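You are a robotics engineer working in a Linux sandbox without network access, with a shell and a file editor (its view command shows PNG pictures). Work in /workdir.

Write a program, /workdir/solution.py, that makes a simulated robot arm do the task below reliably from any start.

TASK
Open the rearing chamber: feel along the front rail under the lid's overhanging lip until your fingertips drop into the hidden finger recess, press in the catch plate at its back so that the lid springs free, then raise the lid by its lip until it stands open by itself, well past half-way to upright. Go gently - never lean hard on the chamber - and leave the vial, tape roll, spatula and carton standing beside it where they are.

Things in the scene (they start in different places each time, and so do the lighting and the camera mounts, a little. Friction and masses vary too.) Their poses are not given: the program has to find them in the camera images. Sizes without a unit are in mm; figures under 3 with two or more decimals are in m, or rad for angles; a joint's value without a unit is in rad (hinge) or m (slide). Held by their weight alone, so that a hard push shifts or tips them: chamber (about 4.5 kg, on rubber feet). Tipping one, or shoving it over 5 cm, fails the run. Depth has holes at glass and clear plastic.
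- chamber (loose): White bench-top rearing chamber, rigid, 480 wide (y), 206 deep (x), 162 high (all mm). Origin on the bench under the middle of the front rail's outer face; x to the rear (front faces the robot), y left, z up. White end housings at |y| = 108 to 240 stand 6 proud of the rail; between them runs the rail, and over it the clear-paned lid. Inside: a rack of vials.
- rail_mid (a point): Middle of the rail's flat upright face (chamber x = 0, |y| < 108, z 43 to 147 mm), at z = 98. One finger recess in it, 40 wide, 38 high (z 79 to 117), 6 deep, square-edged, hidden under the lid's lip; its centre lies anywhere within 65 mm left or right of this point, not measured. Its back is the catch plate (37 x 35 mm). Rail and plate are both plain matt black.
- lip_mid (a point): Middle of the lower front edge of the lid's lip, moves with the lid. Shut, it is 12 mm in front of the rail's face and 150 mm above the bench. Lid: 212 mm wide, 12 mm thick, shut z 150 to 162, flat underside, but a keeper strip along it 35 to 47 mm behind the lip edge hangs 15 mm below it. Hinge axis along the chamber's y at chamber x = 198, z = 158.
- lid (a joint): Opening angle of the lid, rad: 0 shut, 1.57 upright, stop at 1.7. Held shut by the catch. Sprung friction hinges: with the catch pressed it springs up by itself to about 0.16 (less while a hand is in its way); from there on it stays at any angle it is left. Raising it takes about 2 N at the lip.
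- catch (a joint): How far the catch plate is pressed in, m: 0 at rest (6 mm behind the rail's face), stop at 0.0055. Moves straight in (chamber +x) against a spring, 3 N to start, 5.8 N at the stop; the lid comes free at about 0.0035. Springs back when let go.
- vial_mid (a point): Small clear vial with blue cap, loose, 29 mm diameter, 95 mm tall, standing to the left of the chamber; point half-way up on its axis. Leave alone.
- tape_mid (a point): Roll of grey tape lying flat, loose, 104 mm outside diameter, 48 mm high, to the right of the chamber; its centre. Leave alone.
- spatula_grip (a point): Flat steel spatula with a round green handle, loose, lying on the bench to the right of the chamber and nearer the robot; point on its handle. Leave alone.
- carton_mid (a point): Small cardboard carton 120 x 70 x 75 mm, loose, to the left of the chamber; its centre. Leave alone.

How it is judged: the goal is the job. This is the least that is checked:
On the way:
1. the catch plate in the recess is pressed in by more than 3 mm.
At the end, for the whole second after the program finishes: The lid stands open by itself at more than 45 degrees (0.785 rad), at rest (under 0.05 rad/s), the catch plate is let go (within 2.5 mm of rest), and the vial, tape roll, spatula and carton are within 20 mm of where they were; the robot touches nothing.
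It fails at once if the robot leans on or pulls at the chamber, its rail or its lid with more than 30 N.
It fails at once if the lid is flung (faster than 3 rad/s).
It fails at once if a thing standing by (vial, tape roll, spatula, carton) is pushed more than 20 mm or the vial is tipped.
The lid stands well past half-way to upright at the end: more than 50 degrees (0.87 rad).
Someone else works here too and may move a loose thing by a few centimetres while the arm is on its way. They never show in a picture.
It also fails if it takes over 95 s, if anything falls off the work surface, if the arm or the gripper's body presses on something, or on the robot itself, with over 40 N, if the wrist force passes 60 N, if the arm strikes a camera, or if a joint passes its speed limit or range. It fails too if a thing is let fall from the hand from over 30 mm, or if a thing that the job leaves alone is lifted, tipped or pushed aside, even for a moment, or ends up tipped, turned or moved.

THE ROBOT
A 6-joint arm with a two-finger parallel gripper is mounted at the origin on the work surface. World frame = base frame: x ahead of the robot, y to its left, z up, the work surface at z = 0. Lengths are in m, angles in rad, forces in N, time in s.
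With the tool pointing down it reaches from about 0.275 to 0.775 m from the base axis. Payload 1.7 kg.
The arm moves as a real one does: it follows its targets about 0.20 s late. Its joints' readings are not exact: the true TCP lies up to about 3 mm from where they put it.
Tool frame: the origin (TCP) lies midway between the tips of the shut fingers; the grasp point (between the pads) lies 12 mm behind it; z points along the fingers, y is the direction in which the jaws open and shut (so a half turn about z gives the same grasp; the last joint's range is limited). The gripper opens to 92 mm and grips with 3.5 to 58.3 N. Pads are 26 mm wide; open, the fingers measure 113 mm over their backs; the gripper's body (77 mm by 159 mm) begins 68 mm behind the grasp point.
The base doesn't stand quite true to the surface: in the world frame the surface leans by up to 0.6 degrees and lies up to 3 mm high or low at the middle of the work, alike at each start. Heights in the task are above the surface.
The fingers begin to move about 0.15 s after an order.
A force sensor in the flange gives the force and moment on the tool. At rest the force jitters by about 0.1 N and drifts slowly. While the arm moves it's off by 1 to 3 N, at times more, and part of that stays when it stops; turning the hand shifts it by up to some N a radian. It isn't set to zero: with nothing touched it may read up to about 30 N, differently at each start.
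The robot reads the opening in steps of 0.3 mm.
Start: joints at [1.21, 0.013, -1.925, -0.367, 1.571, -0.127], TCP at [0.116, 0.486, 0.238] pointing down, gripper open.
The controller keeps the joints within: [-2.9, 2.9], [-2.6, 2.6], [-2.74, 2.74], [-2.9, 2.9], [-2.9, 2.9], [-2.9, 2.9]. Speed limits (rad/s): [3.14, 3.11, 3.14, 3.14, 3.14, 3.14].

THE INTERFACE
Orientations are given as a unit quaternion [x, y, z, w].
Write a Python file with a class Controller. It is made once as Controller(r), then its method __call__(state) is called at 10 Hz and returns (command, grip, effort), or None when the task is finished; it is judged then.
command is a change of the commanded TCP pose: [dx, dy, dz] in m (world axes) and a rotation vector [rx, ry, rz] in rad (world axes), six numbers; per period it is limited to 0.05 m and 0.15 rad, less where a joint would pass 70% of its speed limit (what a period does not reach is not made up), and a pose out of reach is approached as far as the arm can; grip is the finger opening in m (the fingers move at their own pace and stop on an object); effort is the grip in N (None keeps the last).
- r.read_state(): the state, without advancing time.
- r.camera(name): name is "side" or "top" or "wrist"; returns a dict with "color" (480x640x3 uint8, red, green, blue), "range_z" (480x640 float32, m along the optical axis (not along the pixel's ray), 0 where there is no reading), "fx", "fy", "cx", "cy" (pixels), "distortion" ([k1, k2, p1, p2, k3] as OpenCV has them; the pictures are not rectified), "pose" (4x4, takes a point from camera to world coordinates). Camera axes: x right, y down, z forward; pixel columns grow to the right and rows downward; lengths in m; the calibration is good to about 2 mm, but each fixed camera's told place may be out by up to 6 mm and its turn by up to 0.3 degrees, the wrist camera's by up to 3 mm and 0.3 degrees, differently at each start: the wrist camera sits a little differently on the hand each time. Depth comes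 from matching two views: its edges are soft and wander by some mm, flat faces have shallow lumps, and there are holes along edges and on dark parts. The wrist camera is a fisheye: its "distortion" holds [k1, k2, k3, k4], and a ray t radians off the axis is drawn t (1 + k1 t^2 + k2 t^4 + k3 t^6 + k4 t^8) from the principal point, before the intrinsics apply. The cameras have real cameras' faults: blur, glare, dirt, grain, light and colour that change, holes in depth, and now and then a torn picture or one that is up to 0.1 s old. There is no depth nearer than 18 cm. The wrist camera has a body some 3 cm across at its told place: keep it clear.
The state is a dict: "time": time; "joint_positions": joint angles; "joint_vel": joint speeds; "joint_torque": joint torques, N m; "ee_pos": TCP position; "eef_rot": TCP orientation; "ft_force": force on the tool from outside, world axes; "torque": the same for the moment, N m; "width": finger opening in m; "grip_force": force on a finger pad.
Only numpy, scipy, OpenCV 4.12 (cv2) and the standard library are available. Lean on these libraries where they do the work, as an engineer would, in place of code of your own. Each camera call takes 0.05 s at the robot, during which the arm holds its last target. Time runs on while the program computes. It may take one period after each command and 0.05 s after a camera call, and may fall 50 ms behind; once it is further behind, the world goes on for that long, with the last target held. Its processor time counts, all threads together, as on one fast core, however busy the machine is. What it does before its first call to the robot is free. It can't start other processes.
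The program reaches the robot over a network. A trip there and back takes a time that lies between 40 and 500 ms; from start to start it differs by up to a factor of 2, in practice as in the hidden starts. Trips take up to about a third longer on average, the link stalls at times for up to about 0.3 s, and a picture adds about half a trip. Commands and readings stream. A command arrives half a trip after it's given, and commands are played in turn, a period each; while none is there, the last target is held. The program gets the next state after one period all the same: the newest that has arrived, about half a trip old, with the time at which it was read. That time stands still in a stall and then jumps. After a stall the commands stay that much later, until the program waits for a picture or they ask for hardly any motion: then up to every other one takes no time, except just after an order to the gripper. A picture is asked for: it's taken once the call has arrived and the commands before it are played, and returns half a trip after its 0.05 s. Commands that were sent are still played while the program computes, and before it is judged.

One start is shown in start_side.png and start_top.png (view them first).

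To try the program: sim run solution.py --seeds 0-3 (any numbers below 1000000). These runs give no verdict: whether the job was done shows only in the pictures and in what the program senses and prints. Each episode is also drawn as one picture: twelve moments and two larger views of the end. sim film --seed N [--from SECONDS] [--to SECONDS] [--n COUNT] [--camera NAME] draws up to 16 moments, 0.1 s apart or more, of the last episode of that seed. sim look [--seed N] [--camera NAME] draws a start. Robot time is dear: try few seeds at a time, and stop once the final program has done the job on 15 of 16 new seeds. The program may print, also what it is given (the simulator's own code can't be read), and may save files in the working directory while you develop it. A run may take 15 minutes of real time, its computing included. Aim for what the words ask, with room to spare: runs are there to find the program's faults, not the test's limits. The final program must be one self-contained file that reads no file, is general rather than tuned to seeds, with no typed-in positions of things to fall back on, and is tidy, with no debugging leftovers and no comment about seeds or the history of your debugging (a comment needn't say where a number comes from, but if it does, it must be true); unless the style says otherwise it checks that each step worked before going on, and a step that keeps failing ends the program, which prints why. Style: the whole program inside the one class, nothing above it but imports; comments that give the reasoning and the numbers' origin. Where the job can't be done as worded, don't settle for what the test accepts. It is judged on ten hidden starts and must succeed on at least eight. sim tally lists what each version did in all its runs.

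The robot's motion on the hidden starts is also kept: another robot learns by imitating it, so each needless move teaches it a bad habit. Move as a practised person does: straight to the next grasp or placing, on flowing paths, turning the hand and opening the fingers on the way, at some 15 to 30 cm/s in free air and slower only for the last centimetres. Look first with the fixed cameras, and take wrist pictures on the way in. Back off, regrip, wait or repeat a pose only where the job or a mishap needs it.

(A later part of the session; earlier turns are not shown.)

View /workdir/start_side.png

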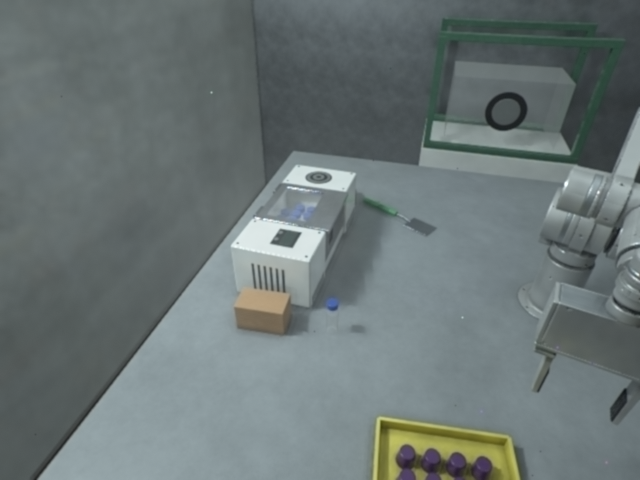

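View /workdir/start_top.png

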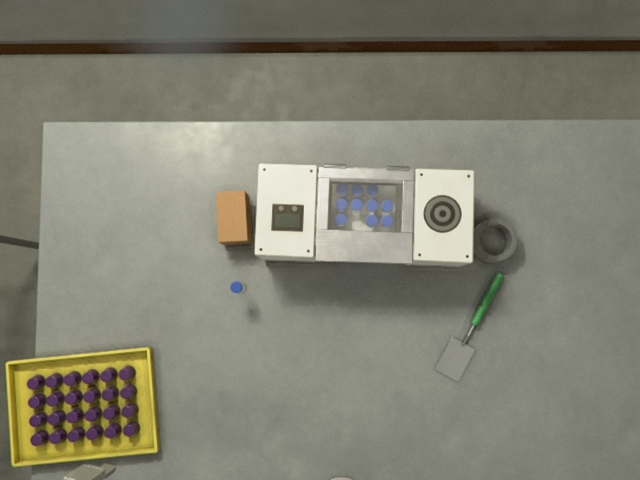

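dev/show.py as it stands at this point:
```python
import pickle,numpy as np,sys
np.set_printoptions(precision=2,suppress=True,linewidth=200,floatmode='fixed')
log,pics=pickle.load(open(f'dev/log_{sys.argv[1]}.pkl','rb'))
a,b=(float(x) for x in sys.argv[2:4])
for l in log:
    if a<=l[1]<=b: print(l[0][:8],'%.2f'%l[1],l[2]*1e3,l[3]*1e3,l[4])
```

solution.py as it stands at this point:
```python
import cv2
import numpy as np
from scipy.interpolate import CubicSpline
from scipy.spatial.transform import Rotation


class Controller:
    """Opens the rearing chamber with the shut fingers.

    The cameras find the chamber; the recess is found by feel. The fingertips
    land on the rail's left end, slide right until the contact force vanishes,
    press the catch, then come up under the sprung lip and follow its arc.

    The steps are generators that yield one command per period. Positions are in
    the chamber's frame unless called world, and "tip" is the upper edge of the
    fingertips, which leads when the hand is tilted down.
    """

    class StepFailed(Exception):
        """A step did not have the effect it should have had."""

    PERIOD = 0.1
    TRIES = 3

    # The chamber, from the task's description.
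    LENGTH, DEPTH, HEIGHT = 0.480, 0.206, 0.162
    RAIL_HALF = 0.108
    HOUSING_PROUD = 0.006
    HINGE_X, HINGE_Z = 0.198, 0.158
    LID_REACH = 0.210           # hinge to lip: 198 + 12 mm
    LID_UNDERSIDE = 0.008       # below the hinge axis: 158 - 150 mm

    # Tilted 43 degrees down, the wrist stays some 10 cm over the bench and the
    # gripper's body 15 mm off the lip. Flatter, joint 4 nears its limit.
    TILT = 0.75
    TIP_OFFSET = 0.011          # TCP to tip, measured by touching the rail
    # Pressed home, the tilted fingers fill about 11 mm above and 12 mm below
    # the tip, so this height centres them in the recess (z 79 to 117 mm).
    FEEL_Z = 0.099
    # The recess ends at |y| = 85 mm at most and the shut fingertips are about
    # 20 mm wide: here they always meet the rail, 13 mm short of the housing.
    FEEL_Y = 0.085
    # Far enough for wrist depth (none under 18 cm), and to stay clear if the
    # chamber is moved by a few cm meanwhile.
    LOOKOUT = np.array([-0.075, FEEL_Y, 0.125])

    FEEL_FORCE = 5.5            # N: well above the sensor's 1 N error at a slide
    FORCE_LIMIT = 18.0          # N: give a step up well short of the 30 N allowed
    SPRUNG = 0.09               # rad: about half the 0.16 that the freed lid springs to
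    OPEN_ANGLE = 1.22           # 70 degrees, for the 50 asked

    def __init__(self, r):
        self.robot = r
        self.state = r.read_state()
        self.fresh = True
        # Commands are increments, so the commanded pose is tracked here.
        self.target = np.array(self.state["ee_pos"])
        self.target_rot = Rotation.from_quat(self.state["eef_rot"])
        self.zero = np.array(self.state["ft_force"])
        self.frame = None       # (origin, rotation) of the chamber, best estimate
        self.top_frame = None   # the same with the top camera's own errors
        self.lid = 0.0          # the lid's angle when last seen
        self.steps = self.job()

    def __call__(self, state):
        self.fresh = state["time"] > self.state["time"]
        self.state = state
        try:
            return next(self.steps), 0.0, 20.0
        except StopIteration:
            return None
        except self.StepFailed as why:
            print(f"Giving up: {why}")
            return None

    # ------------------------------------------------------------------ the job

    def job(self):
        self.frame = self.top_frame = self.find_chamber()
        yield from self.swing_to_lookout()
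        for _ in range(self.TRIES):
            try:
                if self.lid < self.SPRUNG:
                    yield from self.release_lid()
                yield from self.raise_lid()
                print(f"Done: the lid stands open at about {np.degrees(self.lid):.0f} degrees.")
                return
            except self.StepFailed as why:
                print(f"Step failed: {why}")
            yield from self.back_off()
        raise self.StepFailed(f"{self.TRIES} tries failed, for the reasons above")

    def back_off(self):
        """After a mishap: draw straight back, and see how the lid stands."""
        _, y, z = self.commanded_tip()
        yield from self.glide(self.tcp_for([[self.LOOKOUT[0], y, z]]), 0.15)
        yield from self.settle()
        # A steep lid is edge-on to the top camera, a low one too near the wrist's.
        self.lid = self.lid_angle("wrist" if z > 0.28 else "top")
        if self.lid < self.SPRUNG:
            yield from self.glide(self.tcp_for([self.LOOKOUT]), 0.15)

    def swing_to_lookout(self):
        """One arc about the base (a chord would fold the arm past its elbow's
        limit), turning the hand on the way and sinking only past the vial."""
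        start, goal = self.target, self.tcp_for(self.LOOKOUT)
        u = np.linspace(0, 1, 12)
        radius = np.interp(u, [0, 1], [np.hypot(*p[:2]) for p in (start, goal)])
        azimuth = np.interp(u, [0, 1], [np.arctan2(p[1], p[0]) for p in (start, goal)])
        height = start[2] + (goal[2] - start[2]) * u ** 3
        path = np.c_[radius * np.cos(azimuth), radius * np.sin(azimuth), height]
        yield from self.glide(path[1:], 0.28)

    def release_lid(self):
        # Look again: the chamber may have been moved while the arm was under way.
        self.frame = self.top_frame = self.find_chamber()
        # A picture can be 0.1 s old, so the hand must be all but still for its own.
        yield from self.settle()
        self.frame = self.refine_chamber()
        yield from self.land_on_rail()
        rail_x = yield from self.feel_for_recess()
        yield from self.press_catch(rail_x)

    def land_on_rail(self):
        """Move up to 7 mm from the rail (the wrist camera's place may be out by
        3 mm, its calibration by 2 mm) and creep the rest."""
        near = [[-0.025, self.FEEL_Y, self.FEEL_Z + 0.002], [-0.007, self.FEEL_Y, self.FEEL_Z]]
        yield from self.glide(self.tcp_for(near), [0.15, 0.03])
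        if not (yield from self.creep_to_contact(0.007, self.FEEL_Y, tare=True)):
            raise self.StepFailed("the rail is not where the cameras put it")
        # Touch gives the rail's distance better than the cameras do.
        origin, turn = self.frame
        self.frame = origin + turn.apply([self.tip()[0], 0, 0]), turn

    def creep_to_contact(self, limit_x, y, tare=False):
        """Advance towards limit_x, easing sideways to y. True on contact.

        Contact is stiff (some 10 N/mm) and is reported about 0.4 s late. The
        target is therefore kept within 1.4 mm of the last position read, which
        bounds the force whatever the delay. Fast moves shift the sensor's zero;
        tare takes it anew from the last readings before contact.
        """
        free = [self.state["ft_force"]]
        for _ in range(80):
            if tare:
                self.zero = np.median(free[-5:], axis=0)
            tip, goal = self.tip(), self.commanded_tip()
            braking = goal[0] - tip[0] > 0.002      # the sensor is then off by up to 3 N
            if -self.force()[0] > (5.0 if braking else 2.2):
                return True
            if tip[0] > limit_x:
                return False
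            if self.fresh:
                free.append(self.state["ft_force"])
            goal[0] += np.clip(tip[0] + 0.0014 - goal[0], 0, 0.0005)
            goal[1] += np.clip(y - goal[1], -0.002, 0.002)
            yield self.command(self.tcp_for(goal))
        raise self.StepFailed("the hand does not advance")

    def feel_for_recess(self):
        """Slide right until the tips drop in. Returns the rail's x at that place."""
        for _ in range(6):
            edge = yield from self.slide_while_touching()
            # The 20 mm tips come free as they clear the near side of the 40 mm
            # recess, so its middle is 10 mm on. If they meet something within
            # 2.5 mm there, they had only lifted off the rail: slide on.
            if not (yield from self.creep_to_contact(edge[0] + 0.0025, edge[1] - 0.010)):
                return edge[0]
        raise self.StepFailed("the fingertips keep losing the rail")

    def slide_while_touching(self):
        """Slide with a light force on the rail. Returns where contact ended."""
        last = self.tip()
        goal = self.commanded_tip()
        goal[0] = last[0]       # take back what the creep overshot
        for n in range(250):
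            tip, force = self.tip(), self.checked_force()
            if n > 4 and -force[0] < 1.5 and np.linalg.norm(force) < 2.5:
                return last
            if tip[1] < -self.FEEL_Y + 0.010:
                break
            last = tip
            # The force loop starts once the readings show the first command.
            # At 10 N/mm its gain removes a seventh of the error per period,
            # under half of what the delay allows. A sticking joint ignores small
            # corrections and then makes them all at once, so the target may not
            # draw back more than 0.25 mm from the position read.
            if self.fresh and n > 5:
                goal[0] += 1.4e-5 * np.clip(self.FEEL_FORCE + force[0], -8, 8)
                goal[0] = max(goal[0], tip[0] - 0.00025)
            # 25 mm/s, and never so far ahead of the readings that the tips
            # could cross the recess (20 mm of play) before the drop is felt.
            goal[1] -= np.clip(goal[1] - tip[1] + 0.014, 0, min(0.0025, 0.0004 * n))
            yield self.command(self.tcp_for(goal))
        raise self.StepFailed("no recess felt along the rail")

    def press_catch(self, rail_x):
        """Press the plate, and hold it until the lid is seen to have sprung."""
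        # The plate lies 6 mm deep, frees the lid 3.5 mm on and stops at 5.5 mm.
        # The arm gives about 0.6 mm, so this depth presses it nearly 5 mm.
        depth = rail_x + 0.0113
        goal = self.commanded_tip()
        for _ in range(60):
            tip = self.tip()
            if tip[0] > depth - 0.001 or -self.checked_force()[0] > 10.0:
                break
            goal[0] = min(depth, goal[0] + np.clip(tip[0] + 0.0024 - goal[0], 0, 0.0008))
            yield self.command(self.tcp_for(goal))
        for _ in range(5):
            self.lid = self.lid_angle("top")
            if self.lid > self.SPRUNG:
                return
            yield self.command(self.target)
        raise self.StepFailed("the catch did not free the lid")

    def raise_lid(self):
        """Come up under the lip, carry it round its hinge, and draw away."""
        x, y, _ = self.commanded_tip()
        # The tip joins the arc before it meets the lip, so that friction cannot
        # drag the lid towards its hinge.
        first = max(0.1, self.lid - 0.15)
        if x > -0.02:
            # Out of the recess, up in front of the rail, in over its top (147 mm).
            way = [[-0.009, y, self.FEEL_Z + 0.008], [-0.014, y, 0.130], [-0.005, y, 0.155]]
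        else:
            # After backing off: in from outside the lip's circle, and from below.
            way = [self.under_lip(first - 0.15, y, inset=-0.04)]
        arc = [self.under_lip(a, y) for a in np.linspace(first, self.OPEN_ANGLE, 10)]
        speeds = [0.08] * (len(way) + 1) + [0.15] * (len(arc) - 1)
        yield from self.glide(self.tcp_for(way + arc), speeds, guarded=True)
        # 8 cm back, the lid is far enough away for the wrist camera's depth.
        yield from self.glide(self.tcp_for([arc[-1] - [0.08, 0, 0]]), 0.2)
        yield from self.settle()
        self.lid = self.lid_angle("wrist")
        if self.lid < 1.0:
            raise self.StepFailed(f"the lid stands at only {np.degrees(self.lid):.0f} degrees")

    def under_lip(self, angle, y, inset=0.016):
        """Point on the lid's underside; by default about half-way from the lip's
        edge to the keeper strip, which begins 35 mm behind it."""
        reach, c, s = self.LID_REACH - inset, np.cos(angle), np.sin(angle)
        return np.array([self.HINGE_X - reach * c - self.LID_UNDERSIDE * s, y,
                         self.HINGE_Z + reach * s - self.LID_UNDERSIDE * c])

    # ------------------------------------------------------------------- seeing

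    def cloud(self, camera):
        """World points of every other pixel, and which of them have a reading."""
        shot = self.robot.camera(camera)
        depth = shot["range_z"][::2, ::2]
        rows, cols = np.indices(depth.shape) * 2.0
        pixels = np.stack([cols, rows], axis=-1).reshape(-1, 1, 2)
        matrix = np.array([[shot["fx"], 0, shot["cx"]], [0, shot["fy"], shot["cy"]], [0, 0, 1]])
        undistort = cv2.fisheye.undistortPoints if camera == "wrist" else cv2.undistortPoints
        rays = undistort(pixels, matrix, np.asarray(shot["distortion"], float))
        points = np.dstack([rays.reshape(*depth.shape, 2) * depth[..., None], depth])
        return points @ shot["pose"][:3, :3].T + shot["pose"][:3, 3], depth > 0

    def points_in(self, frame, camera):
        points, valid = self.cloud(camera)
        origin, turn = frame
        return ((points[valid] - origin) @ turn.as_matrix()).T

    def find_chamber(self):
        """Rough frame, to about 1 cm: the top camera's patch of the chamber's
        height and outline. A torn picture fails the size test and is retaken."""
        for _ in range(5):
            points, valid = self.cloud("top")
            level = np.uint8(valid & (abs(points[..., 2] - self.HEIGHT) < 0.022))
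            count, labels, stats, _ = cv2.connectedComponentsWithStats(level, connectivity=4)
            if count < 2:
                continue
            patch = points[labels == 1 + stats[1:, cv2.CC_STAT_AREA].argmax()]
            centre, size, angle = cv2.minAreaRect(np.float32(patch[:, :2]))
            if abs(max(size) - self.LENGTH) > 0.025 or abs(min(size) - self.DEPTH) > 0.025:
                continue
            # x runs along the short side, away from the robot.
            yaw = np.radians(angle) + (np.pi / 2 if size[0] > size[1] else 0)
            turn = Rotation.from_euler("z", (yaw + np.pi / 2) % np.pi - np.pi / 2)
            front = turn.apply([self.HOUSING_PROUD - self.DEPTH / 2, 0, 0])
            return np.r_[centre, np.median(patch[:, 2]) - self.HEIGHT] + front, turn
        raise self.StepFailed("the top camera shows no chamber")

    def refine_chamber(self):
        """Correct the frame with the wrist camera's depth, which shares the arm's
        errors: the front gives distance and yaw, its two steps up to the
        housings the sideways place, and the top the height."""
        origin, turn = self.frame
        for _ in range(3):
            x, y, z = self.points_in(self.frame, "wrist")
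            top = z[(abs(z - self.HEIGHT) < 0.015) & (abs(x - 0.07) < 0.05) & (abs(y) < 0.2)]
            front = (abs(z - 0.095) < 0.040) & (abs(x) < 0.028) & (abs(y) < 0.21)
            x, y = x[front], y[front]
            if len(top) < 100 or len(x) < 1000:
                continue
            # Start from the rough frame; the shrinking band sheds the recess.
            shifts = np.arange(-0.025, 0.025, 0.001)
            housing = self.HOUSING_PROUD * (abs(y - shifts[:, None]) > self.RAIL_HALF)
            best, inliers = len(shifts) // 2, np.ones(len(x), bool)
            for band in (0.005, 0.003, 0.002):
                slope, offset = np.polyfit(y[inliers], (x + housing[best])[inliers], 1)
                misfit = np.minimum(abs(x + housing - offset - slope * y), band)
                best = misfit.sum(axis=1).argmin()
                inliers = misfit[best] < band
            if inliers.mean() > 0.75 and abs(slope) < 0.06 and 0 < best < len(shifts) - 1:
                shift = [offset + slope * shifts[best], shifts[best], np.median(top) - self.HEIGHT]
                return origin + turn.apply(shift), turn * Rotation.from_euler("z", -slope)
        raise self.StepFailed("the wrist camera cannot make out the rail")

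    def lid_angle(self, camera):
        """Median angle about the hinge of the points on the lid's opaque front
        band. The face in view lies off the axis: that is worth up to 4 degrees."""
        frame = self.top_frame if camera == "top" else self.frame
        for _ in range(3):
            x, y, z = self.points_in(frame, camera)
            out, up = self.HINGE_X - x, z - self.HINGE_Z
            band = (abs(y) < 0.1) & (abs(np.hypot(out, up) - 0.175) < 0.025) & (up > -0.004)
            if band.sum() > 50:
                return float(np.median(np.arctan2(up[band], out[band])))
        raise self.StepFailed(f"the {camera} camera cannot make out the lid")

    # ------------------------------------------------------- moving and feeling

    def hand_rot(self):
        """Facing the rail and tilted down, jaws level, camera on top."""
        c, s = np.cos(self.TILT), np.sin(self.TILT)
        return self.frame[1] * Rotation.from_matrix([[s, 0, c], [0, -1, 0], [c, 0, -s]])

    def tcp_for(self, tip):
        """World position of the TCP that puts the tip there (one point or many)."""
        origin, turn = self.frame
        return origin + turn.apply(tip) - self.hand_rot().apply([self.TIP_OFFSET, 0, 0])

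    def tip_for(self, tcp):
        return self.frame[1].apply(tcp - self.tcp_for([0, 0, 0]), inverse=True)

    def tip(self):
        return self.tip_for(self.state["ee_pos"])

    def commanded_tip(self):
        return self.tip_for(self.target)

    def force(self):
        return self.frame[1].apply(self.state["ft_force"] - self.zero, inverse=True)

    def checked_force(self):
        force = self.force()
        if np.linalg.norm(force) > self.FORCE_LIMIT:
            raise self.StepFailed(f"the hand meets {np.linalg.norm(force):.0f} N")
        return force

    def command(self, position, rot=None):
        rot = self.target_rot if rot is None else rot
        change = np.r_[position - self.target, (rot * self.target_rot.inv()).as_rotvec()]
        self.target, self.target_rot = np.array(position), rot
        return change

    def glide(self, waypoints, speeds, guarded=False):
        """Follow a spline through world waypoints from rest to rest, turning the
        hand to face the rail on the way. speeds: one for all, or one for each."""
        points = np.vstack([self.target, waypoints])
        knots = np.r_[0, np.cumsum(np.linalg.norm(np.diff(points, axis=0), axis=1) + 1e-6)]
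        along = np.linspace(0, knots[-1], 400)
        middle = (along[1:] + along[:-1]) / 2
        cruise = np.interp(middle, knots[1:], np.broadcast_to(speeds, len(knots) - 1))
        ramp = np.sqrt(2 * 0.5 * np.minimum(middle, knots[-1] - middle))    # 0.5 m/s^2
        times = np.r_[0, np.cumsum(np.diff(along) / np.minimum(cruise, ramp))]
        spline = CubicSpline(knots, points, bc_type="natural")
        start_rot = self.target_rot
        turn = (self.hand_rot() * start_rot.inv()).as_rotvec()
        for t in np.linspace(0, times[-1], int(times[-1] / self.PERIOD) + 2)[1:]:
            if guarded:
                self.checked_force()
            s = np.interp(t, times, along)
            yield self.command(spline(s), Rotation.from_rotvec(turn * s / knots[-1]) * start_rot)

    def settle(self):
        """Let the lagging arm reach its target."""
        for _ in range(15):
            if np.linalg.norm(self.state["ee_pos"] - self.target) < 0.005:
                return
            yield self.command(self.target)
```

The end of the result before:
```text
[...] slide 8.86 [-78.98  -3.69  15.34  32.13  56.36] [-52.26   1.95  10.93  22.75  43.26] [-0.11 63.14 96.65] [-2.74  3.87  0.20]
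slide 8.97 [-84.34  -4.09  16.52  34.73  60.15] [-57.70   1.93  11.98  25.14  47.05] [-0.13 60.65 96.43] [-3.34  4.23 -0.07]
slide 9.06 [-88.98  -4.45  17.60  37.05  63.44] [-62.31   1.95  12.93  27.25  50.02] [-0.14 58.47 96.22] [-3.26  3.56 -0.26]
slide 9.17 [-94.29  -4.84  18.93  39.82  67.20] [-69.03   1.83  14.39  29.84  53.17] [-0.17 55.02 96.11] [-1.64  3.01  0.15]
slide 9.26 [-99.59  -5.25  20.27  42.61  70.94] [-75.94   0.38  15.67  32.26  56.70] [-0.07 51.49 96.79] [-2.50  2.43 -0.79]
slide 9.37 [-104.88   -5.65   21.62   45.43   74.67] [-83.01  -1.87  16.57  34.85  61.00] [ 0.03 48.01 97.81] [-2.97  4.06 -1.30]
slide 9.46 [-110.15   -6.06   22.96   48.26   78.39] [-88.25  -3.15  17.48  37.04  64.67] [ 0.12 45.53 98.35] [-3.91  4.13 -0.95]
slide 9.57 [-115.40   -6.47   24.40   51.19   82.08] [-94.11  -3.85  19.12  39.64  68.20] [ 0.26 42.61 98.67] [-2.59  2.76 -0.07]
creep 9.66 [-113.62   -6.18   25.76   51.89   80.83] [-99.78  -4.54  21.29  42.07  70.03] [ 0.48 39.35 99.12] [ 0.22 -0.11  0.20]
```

```bash
cd /workdir; python3 - <<'E'
s=open('solution.py').read()
def rep(a,b):
    global s
    assert s.count(a)==1,a
    s=s.replace(a,b)
def between(a,b,new):
    global s
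    i=s.index(a);j=s.index(b,i); s=s[:i]+new+s[j:]
rep("land on the rail's left end, slide right until the contact force vanishes,\n    press","land on one end of the rail, slide along until the contact force vanishes,\n    press")
rep("LOOKOUT = np.array([-0.075, FEEL_Y, 0.125])","LOOKOUT_X, LOOKOUT_Z = -0.075, 0.125")
rep("FORCE_LIMIT = 18.0","FORCE_LIMIT = 21.0")
rep('''        self.lid = 0.0 ''','''        self.side = None        # end of the rail to start from: 1 left, -1 right
        self.lid = 0.0 ''')
rep('''        yield from self.swing_to_lookout()
''','''        # Friction holds the base joint back. Sliding towards the base, that eases
        # the tips off the rail; sliding away, it wedges them in. So start from
        # the end of the rail that is farther from the base.
        origin, turn = self.frame
        self.side = 1 if origin @ turn.apply([0, 1, 0]) > 0 else -1
        yield from self.swing_to_lookout()
''')
rep("[[self.LOOKOUT[0], y, z]]","[[self.LOOKOUT_X, y, z]]")
rep("self.glide(self.tcp_for([self.LOOKOUT]), 0.15)\n",'''self.glide(self.tcp_for([self.lookout()]), 0.15)

    def lookout(self):
        return [self.LOOKOUT_X, self.side * self.FEEL_Y, self.LOOKOUT_Z]
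''')
rep("self.tcp_for(self.LOOKOUT)","self.tcp_for(self.lookout())")
rep('''        yield from self.glide(path[1:], 0.28)''','''        # Where the arc would bulge towards the chamber, run along its front.
        tips = self.tip_for(path[1:])
        tips[:, 0] = np.minimum(tips[:, 0], self.LOOKOUT_X)
        yield from self.glide(self.tcp_for(tips), 0.28)''')
between("        near = [[",'            raise self.StepFailed("the rail is','''        y = self.side * self.FEEL_Y
        near = [[-0.025, y, self.FEEL_Z + 0.002], [-0.006, y, self.FEEL_Z]]
        yield from self.glide(self.tcp_for(near), [0.15, 0.03])
        if not (yield from self.creep_to_contact(0.007, y, tare=True)):
''')
rep("Move up to 7 mm from","Move up to 6 mm from")
rep("within 1.4 mm","within 1.3 mm"); rep("tip[0] + 0.0014","tip[0] + 0.0013")
rep("Slide right until the tips","Slide along until the tips")
rep("""            if not (yield from self.creep_to_contact(edge[0] + 0.0025, edge[1] - 0.010)):""","""            middle = edge[1] - self.side * 0.010
            if not (yield from self.creep_to_contact(edge[0] + 0.0025, middle)):""")
rep('goal[0] = last[0]       # take','goal[0] = last[0] - 0.0001      # take')
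rep("if tip[1] < -self.FEEL_Y + 0.010:","if -self.side * tip[1] > self.FEEL_Y - 0.010:")
between("            # under half of what","            # 25 mm/s",'''            # under half of what the delay allows.
            if self.fresh and n > 5:
                goal[0] += 1.4e-5 * np.clip(self.FEEL_FORCE + force[0], -8, 8)
''')
rep("            goal[1] -= np.clip(goal[1] - tip[1] + 0.014, 0, min(0.0025, 0.0004 * n))","""            ahead = self.side * (tip[1] - goal[1])
            goal[1] -= self.side * np.clip(0.014 - ahead, 0, min(0.0025, 0.0004 * n))""")
open('solution.py','w').write(s)
E
cat solution.py dev/wrap.py > dev/t.py; sim run dev/t.py --seeds 1,3,9,11,12,13 2>&1 | grep -v drawn
```

```text
seed 1: ran (17.55 s)
  peaks (forces smoothed over 0.04 s; joint_speed as a share of its limit): {'wrist_N': 12.35, 'joint_speed': 0.33}
  printed:
    top t=0.0 [5.898e+02 8.850e+01 1.000e-01] 0.2727
    top t=3.2 [5.892e+02 8.970e+01 1.000e-01] 0.2802
    wrist t=3.5 [595.   79.9   0.6] 0.2703
    touch t=6.8 dx=0.9
    edge t=9.5 [  0.6 -37.4  99.1]
    lid top t=11.9 0.129
    lid wrist t=16.1 1.136
    Done: the lid stands open at about 65 degrees.
    log 15358 {'swing_to_lookout': 6.4, 'settle': 5.9, 'land_on_rail': 6.8, 'creep_to_contact': 1.6, 'slide_while_touching': 12.3, 'press_catch': 5.1, 'raise_lid': 6.8, '': 0.2} qmax [1.21 1.05 2.46 2.38 1.99 0.44]
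seed 3: ran (18.34 s)
  peaks (forces smoothed over 0.04 s; joint_speed as a share of its limit): {'wrist_N': 12.39, 'joint_speed': 0.3}
  printed:
    top t=0.0 [576.5 -54.2   5.3] 0.0544
    top t=3.6 [576.4 -54.4   5.3] 0.0635
    wrist t=4.0 [573.8 -49.6   1.6] 0.0504
    touch t=7.7 dx=0.8
    edge t=9.4 [  0.6 -63.7  99.2]
    lid top t=12.2 0.160
    lid wrist t=16.7 1.141
    Done: the lid stands open at about 65 degrees.
    log 48891 {'swing_to_lookout': 3.3, 'settle': 2.4, 'land_on_rail': 1.8, 'creep_to_contact': 2.1, 'slide_while_touching': 12.8, 'press_catch': 5.7, 'raise_lid': 7.1, '': 0.9} qmax [1.21 1.04 2.53 2.39 2.03 0.49]
seed 9: ran (20.95 s)
  peaks (forces smoothed over 0.04 s; joint_speed as a share of its limit): {'wrist_N': 13.24, 'joint_speed': 0.25}
  printed:
    top t=0.0 [622.2 -35.6  -1.2] 0.1621
    top t=3.7 [621.8 -35.7  -1.3] 0.1617
    wrist t=4.0 [613.7 -42.1   2.5] 0.1652
    touch t=7.5 dx=0.7
    edge t=12.5 [ 0.6 18.4 99.1]
    lid top t=15.2 0.144
    lid wrist t=19.4 1.141
    Done: the lid stands open at about 65 degrees.
    log 53838 {'swing_to_lookout': 4.5, 'settle': 4.6, 'land_on_rail': 3.3, 'creep_to_contact': 1.8, 'slide_while_touching': 12.7, 'press_catch': 5.1, 'raise_lid': 7.2, '': 0.3} qmax [1.21 1.05 2.4  2.28 2.06 0.53]
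seed 11: ran (18.24 s)
  peaks (forces smoothed over 0.04 s; joint_speed as a share of its limit): {'wrist_N': 13.25, 'joint_speed': 0.31}
  printed:
    top t=0.0 [591.3  -5.2   1.2] 0.0538
    top t=3.5 [590.8  -6.1   1.3] 0.0772
    wrist t=4.0 [597.9  -6.5  -1.6] 0.0505
    touch t=7.5 dx=0.7
    edge t=9.9 [  0.4 -45.5  99. ]
    lid top t=12.5 0.153
    lid wrist t=16.7 1.134
    Done: the lid stands open at about 65 degrees.
    log 80895 {'swing_to_lookout': 4.0, 'settle': 4.6, 'land_on_rail': 5.0, 'creep_to_contact': 1.6, 'slide_while_touching': 13.8, 'press_catch': 5.7, 'raise_lid': 6.8, '': 0.7} qmax [1.21 1.07 2.46 2.46 1.94 0.38]
seed 12: ran (20.09 s)
  peaks (forces smoothed over 0.04 s; joint_speed as a share of its limit): {'wrist_N': 13.96, 'joint_speed': 0.29}
  printed:
    top t=0.0 [616.3  72.    1.9] 0.2611
    top t=3.3 [614.9  74.2   1.7] 0.2509
    wrist t=3.7 [616.1  66.2   3.7] 0.2623
    touch t=7.2 dx=0.9
    edge t=11.7 [ 0.5  6.8 99.1]
    lid top t=14.4 0.148
    lid wrist t=18.6 1.143
    Done: the lid stands open at about 66 degrees.
    log 42612 {'swing_to_lookout': 4.1, 'settle': 1.4, 'land_on_rail': 2.0, 'creep_to_contact': 1.7, 'slide_while_touching': 14.0, 'press_catch': 5.4, 'raise_lid': 7.3, '': 0.4} qmax [1.21 1.05 2.38 2.29 2.   0.45]
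seed 13: ran (21.03 s)
  peaks (forces smoothed over 0.04 s; joint_speed as a share of its limit): {'wrist_N': 12.84, 'joint_speed': 0.33}
  printed:
    top t=0.0 [622.9  68.    7.7] -0.1388
    top t=2.8 [623.2  70.    7.6] -0.1488
    wrist t=3.1 [612.9  61.4   4.2] -0.1452
    touch t=6.5 dx=0.6
    edge t=12.4 [  0.6 -40.9  95.6]
    lid top t=15.2 0.156
    lid wrist t=19.5 1.144
    Done: the lid stands open at about 66 degrees.
    log 26230 {'swing_to_lookout': 4.0, 'settle': 2.8, 'land_on_rail': 4.1, 'creep_to_contact': 1.8, 'slide_while_touching': 12.8, 'press_catch': 7.1, 'raise_lid': 7.8, '': 0.6} qmax [1.21 1.06 2.24 2.32 1.57 0.31]
6 run
```

```bash
cd /workdir; python3 dev/show.py 53838 7.2 13 | cut -c1-80| awk 'NR%2'; echo; python3 dev/show.py 26230 6.3 13 | awk 'NR%2'; sim film --seed 9 --from 0 --to 20 --n 16 --camera side; sim film --seed 13 --from 13 --to 19 --n 12 --camera wrist
```

```text
creep_to 7.28 [  1.41 -85.00  99.00] [  0.11 -84.78  99.49] [-0.07 -0.11 -0.34]
slide_wh 7.49 [ -0.10 -85.00  99.00] [  0.00 -84.85  99.41] [-4.72  0.66  1.07]
slide_wh 7.69 [ -0.10 -83.80  99.00] [  0.32 -84.89  99.39] [-11.27   1.89   3.1
slide_wh 7.89 [ -0.10 -81.00  99.00] [  0.31 -84.89  99.38] [-11.11   2.29   3.2
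slide_wh 8.08 [ -0.18 -76.60  99.00] [  0.32 -84.79  99.34] [-11.23  -0.49   3.5
slide_wh 8.29 [ -0.22 -71.60  99.00] [  0.07 -83.88  99.38] [-5.91 -7.07  1.10]
slide_wh 8.49 [ -0.22 -66.60  99.00] [  0.02 -79.24  99.20] [-5.16 -5.93 -0.03]
slide_wh 8.69 [ -0.21 -61.60  99.00] [  0.05 -74.31  99.30] [-4.91 -5.41 -0.49]
slide_wh 8.88 [ -0.18 -56.60  99.00] [  0.05 -69.56  99.26] [-4.25 -5.31 -0.32]
slide_wh 9.09 [ -0.17 -51.60  99.00] [  0.06 -64.35  99.20] [-5.81 -6.27 -0.51]
slide_wh 9.28 [ -0.17 -46.60  99.00] [  0.08 -59.63  99.17] [-5.23 -6.43 -0.55]
slide_wh 9.48 [ -0.16 -41.60  99.00] [  0.10 -54.65  99.15] [-5.20 -6.89  0.03]
slide_wh 9.69 [ -0.17 -36.60  99.00] [  0.10 -49.48  99.13] [-5.59 -6.85 -0.29]
slide_wh 9.88 [ -0.17 -31.60  99.00] [  0.11 -44.91  99.09] [-5.56 -7.25  0.11]
slide_wh 10.08 [ -0.18 -26.60  99.00] [  0.12 -39.70  99.07] [-6.41 -6.63 -0.29]
slide_wh 10.29 [ -0.18 -21.60  99.00] [  0.13 -34.50  99.05] [-5.49 -6.83  0.00]
slide_wh 10.49 [ -0.19 -16.60  99.00] [  0.14 -29.51  99.05] [-6.10 -6.52 -0.19]
slide_wh 10.68 [ -0.21 -11.60  99.00] [  0.14 -24.74  99.03] [-6.12 -7.34 -0.46]
slide_wh 10.89 [-0.22 -6.60 99.00] [  0.15 -19.52  99.00] [-5.64 -7.10  0.10]
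slide_wh 11.08 [-0.24 -1.60 99.00] [  0.16 -14.72  99.00] [-6.29 -6.61  0.06]
slide_wh 11.28 [-0.25  3.40 99.00] [ 0.16 -9.69 98.99] [-5.69 -7.01 -0.05]
slide_wh 11.47 [-0.27  8.40 99.00] [ 0.16 -4.88 98.96] [-6.46 -7.61  0.15]
slide_wh 11.68 [-0.31 13.40 99.00] [ 0.18  0.33 98.96] [-7.08 -7.10 -0.63]
slide_wh 11.89 [-0.31 18.40 99.00] [ 0.28  5.95 99.00] [-5.08 -6.00  0.12]
slide_wh 12.07 [-0.29 23.40 99.00] [ 0.34 10.72 99.04] [-4.96 -5.60 -0.28]
slide_wh 12.28 [-0.25 28.27 99.00] [ 0.43 15.96 99.10] [-3.33 -4.81 -0.36]
creep_to 12.49 [ 0.31 28.77 99.00] [ 0.78 21.56 99.71] [ 0.14 -0.00 -0.00]
creep_to 12.69 [ 1.31 28.35 99.00] [ 0.24 26.70 99.50] [ 0.63 -0.24 -0.01]
creep_to 12.88 [ 1.48 28.35 99.00] [ 0.18 29.59 99.33] [ 0.23 -0.40 -0.10]

creep_to 6.34 [ 1.40 85.00 99.00] [ 0.10 85.24 99.50] [-0.01  0.22  0.12]
slide_wh 6.54 [-0.10 85.00 99.00] [ 0.00 85.30 99.45] [-4.30 -0.74  1.22]
slide_wh 6.75 [-0.10 83.80 99.00] [ 0.27 85.34 99.38] [-10.22  -2.14   2.77]
slide_wh 6.94 [-0.10 81.00 99.00] [ 0.27 85.35 99.39] [-10.29  -1.91   2.65]
slide_wh 7.15 [-0.17 76.60 99.00] [ 0.29 85.21 99.34] [-10.48   0.92   3.81]
slide_wh 7.34 [-0.22 71.60 99.00] [ 0.09 84.52 99.27] [-5.78  6.08  1.91]
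slide_wh 7.55 [-0.19 66.60 99.00] [-0.00 79.66 98.46] [-4.11  4.60  0.78]
slide_wh 7.75 [-0.14 61.60 99.00] [-0.01 74.41 98.05] [-3.53  4.23  0.49]
slide_wh 7.95 [-0.09 56.60 99.00] [-0.02 69.30 97.75] [-3.38  3.91 -0.25]
slide_wh 8.14 [-0.03 51.60 99.00] [-0.01 64.42 97.48] [-3.43  3.98 -0.10]
slide_wh 8.35 [ 0.02 46.60 99.00] [ 0.01 59.17 97.22] [-3.92  4.33 -0.44]
slide_wh 8.54 [ 0.08 41.60 99.00] [ 0.01 54.36 97.00] [-3.46  4.16 -0.27]
slide_wh 8.75 [ 0.13 36.60 99.00] [ 0.04 49.13 96.82] [-3.77  3.52  0.39]
slide_wh 8.93 [ 0.17 31.60 99.00] [ 0.04 44.56 96.64] [-4.58  4.60 -0.53]
slide_wh 9.14 [ 0.22 26.60 99.00] [ 0.05 39.38 96.47] [-3.79  3.75  0.05]
slide_wh 9.35 [ 0.27 21.60 99.00] [ 0.07 34.17 96.32] [-4.11  4.20 -0.33]
slide_wh 9.54 [ 0.31 16.60 99.00] [ 0.09 29.39 96.20] [-3.94  3.81 -0.44]
slide_wh 9.75 [ 0.35 11.60 99.00] [ 0.10 24.20 96.08] [-4.08  4.61  0.22]
slide_wh 9.94 [ 0.38  6.60 99.00] [ 0.11 19.40 95.98] [-4.12  4.68  0.02]
slide_wh 10.14 [ 0.42  1.60 99.00] [ 0.13 14.42 95.91] [-3.83  4.21 -0.48]
slide_wh 10.35 [ 0.45 -3.40 99.00] [ 0.14  9.27 95.82] [-4.79  4.77  0.12]
slide_wh 10.53 [ 0.48 -8.40 99.00] [ 0.16  4.74 95.76] [-4.94  5.00  0.23]
slide_wh 10.75 [  0.50 -13.40  99.00] [ 0.17 -0.63 95.70] [-4.50  5.20 -0.53]
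slide_wh 10.88 [  0.52 -17.95  99.00] [ 0.17 -3.95 95.65] [-4.84  5.41 -0.34]
slide_wh 11.13 [  0.54 -22.95  99.00] [  0.20 -10.22  95.60] [-4.87  5.01 -0.52]
slide_wh 11.33 [  0.56 -27.95  99.00] [  0.22 -14.85  95.58] [-4.79  5.73 -0.19]
slide_wh 11.54 [  0.58 -32.95  99.00] [  0.23 -19.89  95.55] [-4.87  5.28 -0.75]
slide_wh 11.75 [  0.59 -37.95  99.00] [  0.26 -25.12  95.52] [-4.98  5.50 -0.71]
slide_wh 11.95 [  0.64 -42.95  99.00] [  0.36 -30.37  95.54] [-3.31  4.22 -0.40]
slide_wh 12.14 [  0.67 -47.95  99.00] [  0.40 -35.19  95.55] [-4.23  4.71 -0.60]
slide_wh 12.35 [  0.74 -52.95  99.00] [  0.58 -40.91  95.59] [-2.52  3.40 -0.89]
creep_to 12.55 [  1.74 -50.91  99.00] [  0.94 -47.81  97.62] [ 0.08 -0.01 -0.27]
creep_to 12.74 [  2.34 -50.91  99.00] [  1.04 -51.40  98.92] [ 0.35 -0.05 -0.44]
creep_to 12.94 [  2.39 -50.91  99.00] [  1.09 -51.37  99.11] [ 0.13 -0.10 -0.46]
picture: /workdir/pics/part_0_9.png
picture: /workdir/pics/part_1_13.png
```

View /workdir/pics/part_0_9.png

View /workdir/pics/part_1_13.png

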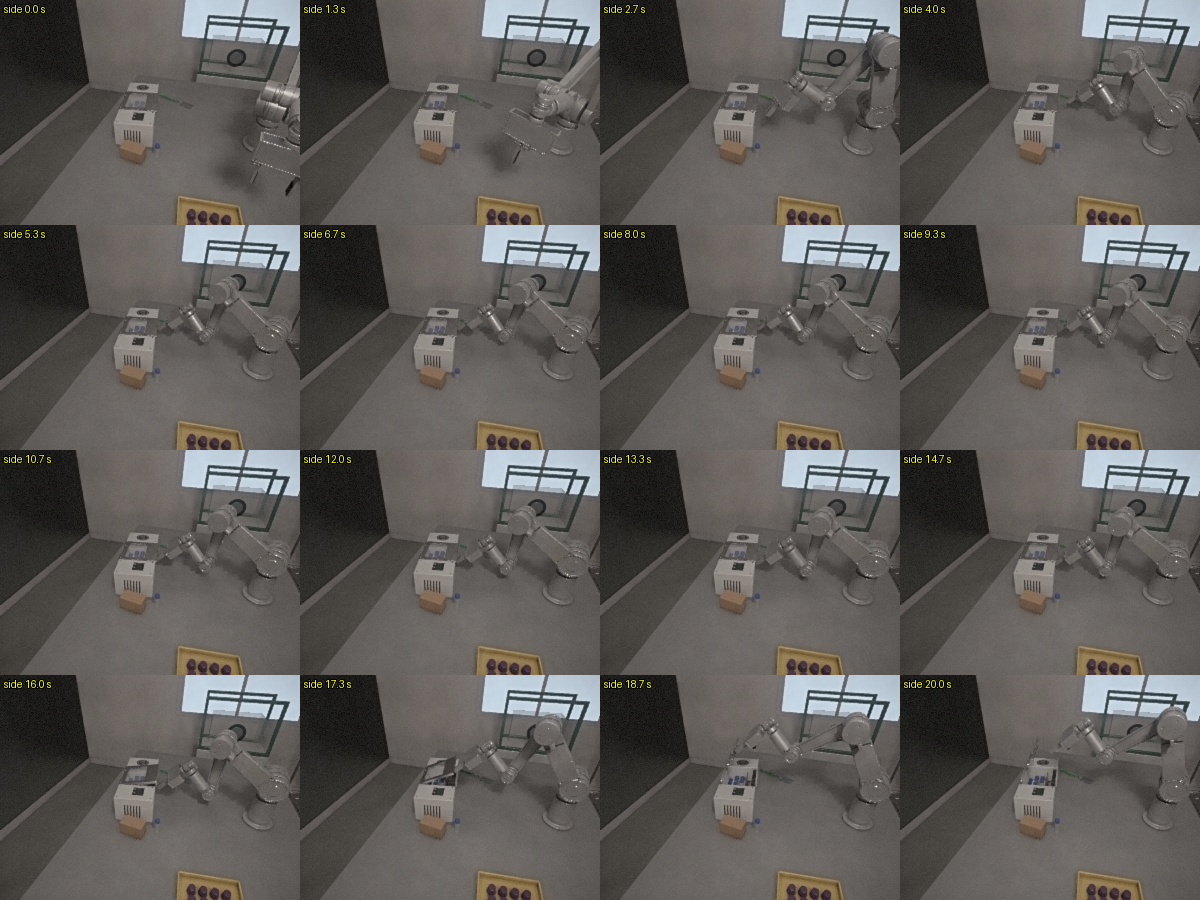

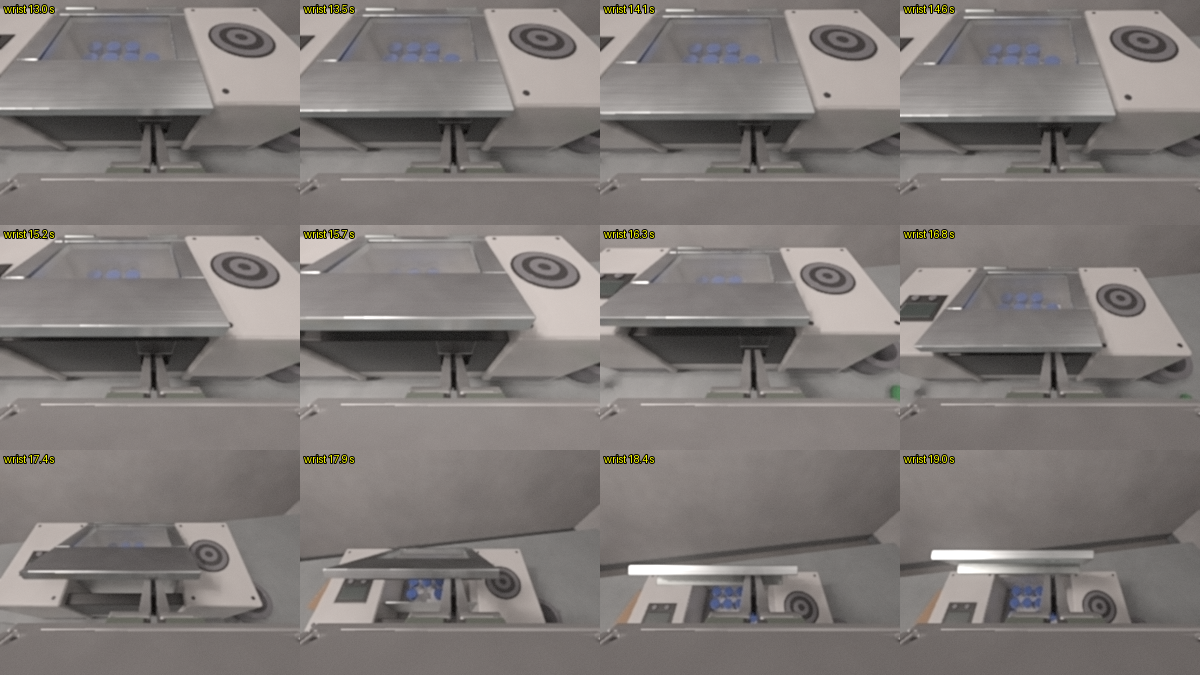

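```bash
cd /workdir; cat > dev/fault.py <<'E'

_B2=Controller
class Controller(_B2):
    n=0;p=0;q=0
    def find_chamber(s):
        o,t=super().find_chamber(); s.n+=1
        if s.n==1: o=o+t.apply([[.04,-.02,0],[-.03,.035,0]][s.k%2]); t=t*Rotation.from_euler('z',.08)
        return o,t
    def press_catch(s,x):
        s.p+=1
        yield from super().press_catch(x-(.004 if s.p==1 and s.k%2 else 0))
    def raise_lid(s):
        s.q+=1; s.OPEN_ANGLE=([.3,.65,1.22] if s.k%2==0 else [.9,1.22])[s.q-1]
        yield from super().raise_lid()
E
cat solution.py dev/wrap.py dev/fault.py > dev/f.py; sim run dev/f.py --seeds 0,1 | grep -v drawn
cat > dev/mv.py <<'E'
import pickle,glob,numpy as np,cv2
out=[]
for f in sorted(glob.glob('dev/log_*.pkl')):
    t=[c for n,c in pickle.load(open(f,'rb'))[1] if n=='top']
    g=lambda c:cv2.normalize(cv2.cvtColor(c['color'],cv2.COLOR_RGB2GRAY),None,0,255,cv2.NORM_MINMAX)
    out.append(cv2.resize(np.dstack([g(t[0]),g(t[1]),g(t[-1])])[100:420,130:570],None,fx=.8,fy=.8))
while len(out)%4: out.append(out[0]*0)
cv2.imwrite('dev/a.png',np.vstack([np.hstack(out[i:i+4]) for i in range(0,len(out),4)]))
E
python3 dev/mv.py
```

View /workdir/dev/a.png

```text
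seed 0: ran (36.53 s)
  peaks (forces smoothed over 0.04 s; joint_speed as a share of its limit): {'wrist_N': 11.91, 'joint_speed': 0.37}
  printed:
    top t=0.0 [ 6.06e+02 -4.18e+01  2.00e-01] -0.2893
    top t=2.9 [ 6.077e+02 -4.110e+01  1.000e-01] -0.2815
    wrist t=3.3 [601.1 -42.3   1.6] -0.2865
    touch t=7.5 dx=1.6
    edge t=9.6 [ 0.4 53.4 98.4]
    lid top t=12.0 0.030
    lid top t=12.3 0.029
    lid top t=12.6 0.028
    lid top t=12.9 0.030
    lid top t=13.2 0.029
    Step failed: the catch did not free the lid
    lid top t=14.6 0.031
    top t=15.5 [ 6.065e+02 -4.100e+01  1.000e-01] -0.2892
    wrist t=15.8 [600.9 -42.5   1.7] -0.2864
    touch t=20.1 dx=1.7
    edge t=22.3 [ 0.4 53.1 98.5]
    lid top t=25.7 0.164
    lid wrist t=29.7 0.802
    Step failed: the lid stands at only 46 degrees
    lid wrist t=31.0 0.814
    lid wrist t=35.0 1.129
    Done: the lid stands open at about 65 degrees.
    log 53947 {'swing_to_lookout': 6.9, 'settle': 7.4, 'land_on_rail': 9.0, 'creep_to_contact': 1.5, 'slide_while_touching': 12.3, 'press_catch': 6.9, 'back_off': 5.1, 'raise_lid': 8.0, '': 0.6} qmax [1.21 1.07 2.36 2.48 1.57 0.28]
seed 1: ran (25.06 s)
  peaks (forces smoothed over 0.04 s; joint_speed as a share of its limit): {'wrist_N': 11.86, 'joint_speed': 0.26}
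  printed:
    top t=0.0 [5.898e+02 8.850e+01 1.000e-01] 0.2727
    top t=3.4 [5.904e+02 8.930e+01 1.000e-01] 0.2768
    wrist t=3.7 [594.8  80.1   1. ] 0.2704
    touch t=6.8 dx=1.1
    edge t=9.5 [  0.7 -37.3  99.1]
    lid top t=12.0 0.151
    lid wrist t=14.8 0.357
    Step failed: the lid stands at only 20 degrees
    lid top t=15.2 0.355
    lid wrist t=18.8 0.555
    Step failed: the lid stands at only 32 degrees
    lid top t=19.7 0.665
    lid wrist t=23.6 1.134
    Done: the lid stands open at about 65 degrees.
    log 15358 {'swing_to_lookout': 5.9, 'settle': 4.9, 'land_on_rail': 5.8, 'creep_to_contact': 1.0, 'slide_while_touching': 11.9, 'press_catch': 5.5, 'raise_lid': 6.4, 'back_off': 1.6, '': 0.4} qmax [1.21 1.05 2.44 2.3  2.06 0.53]
2 run
```

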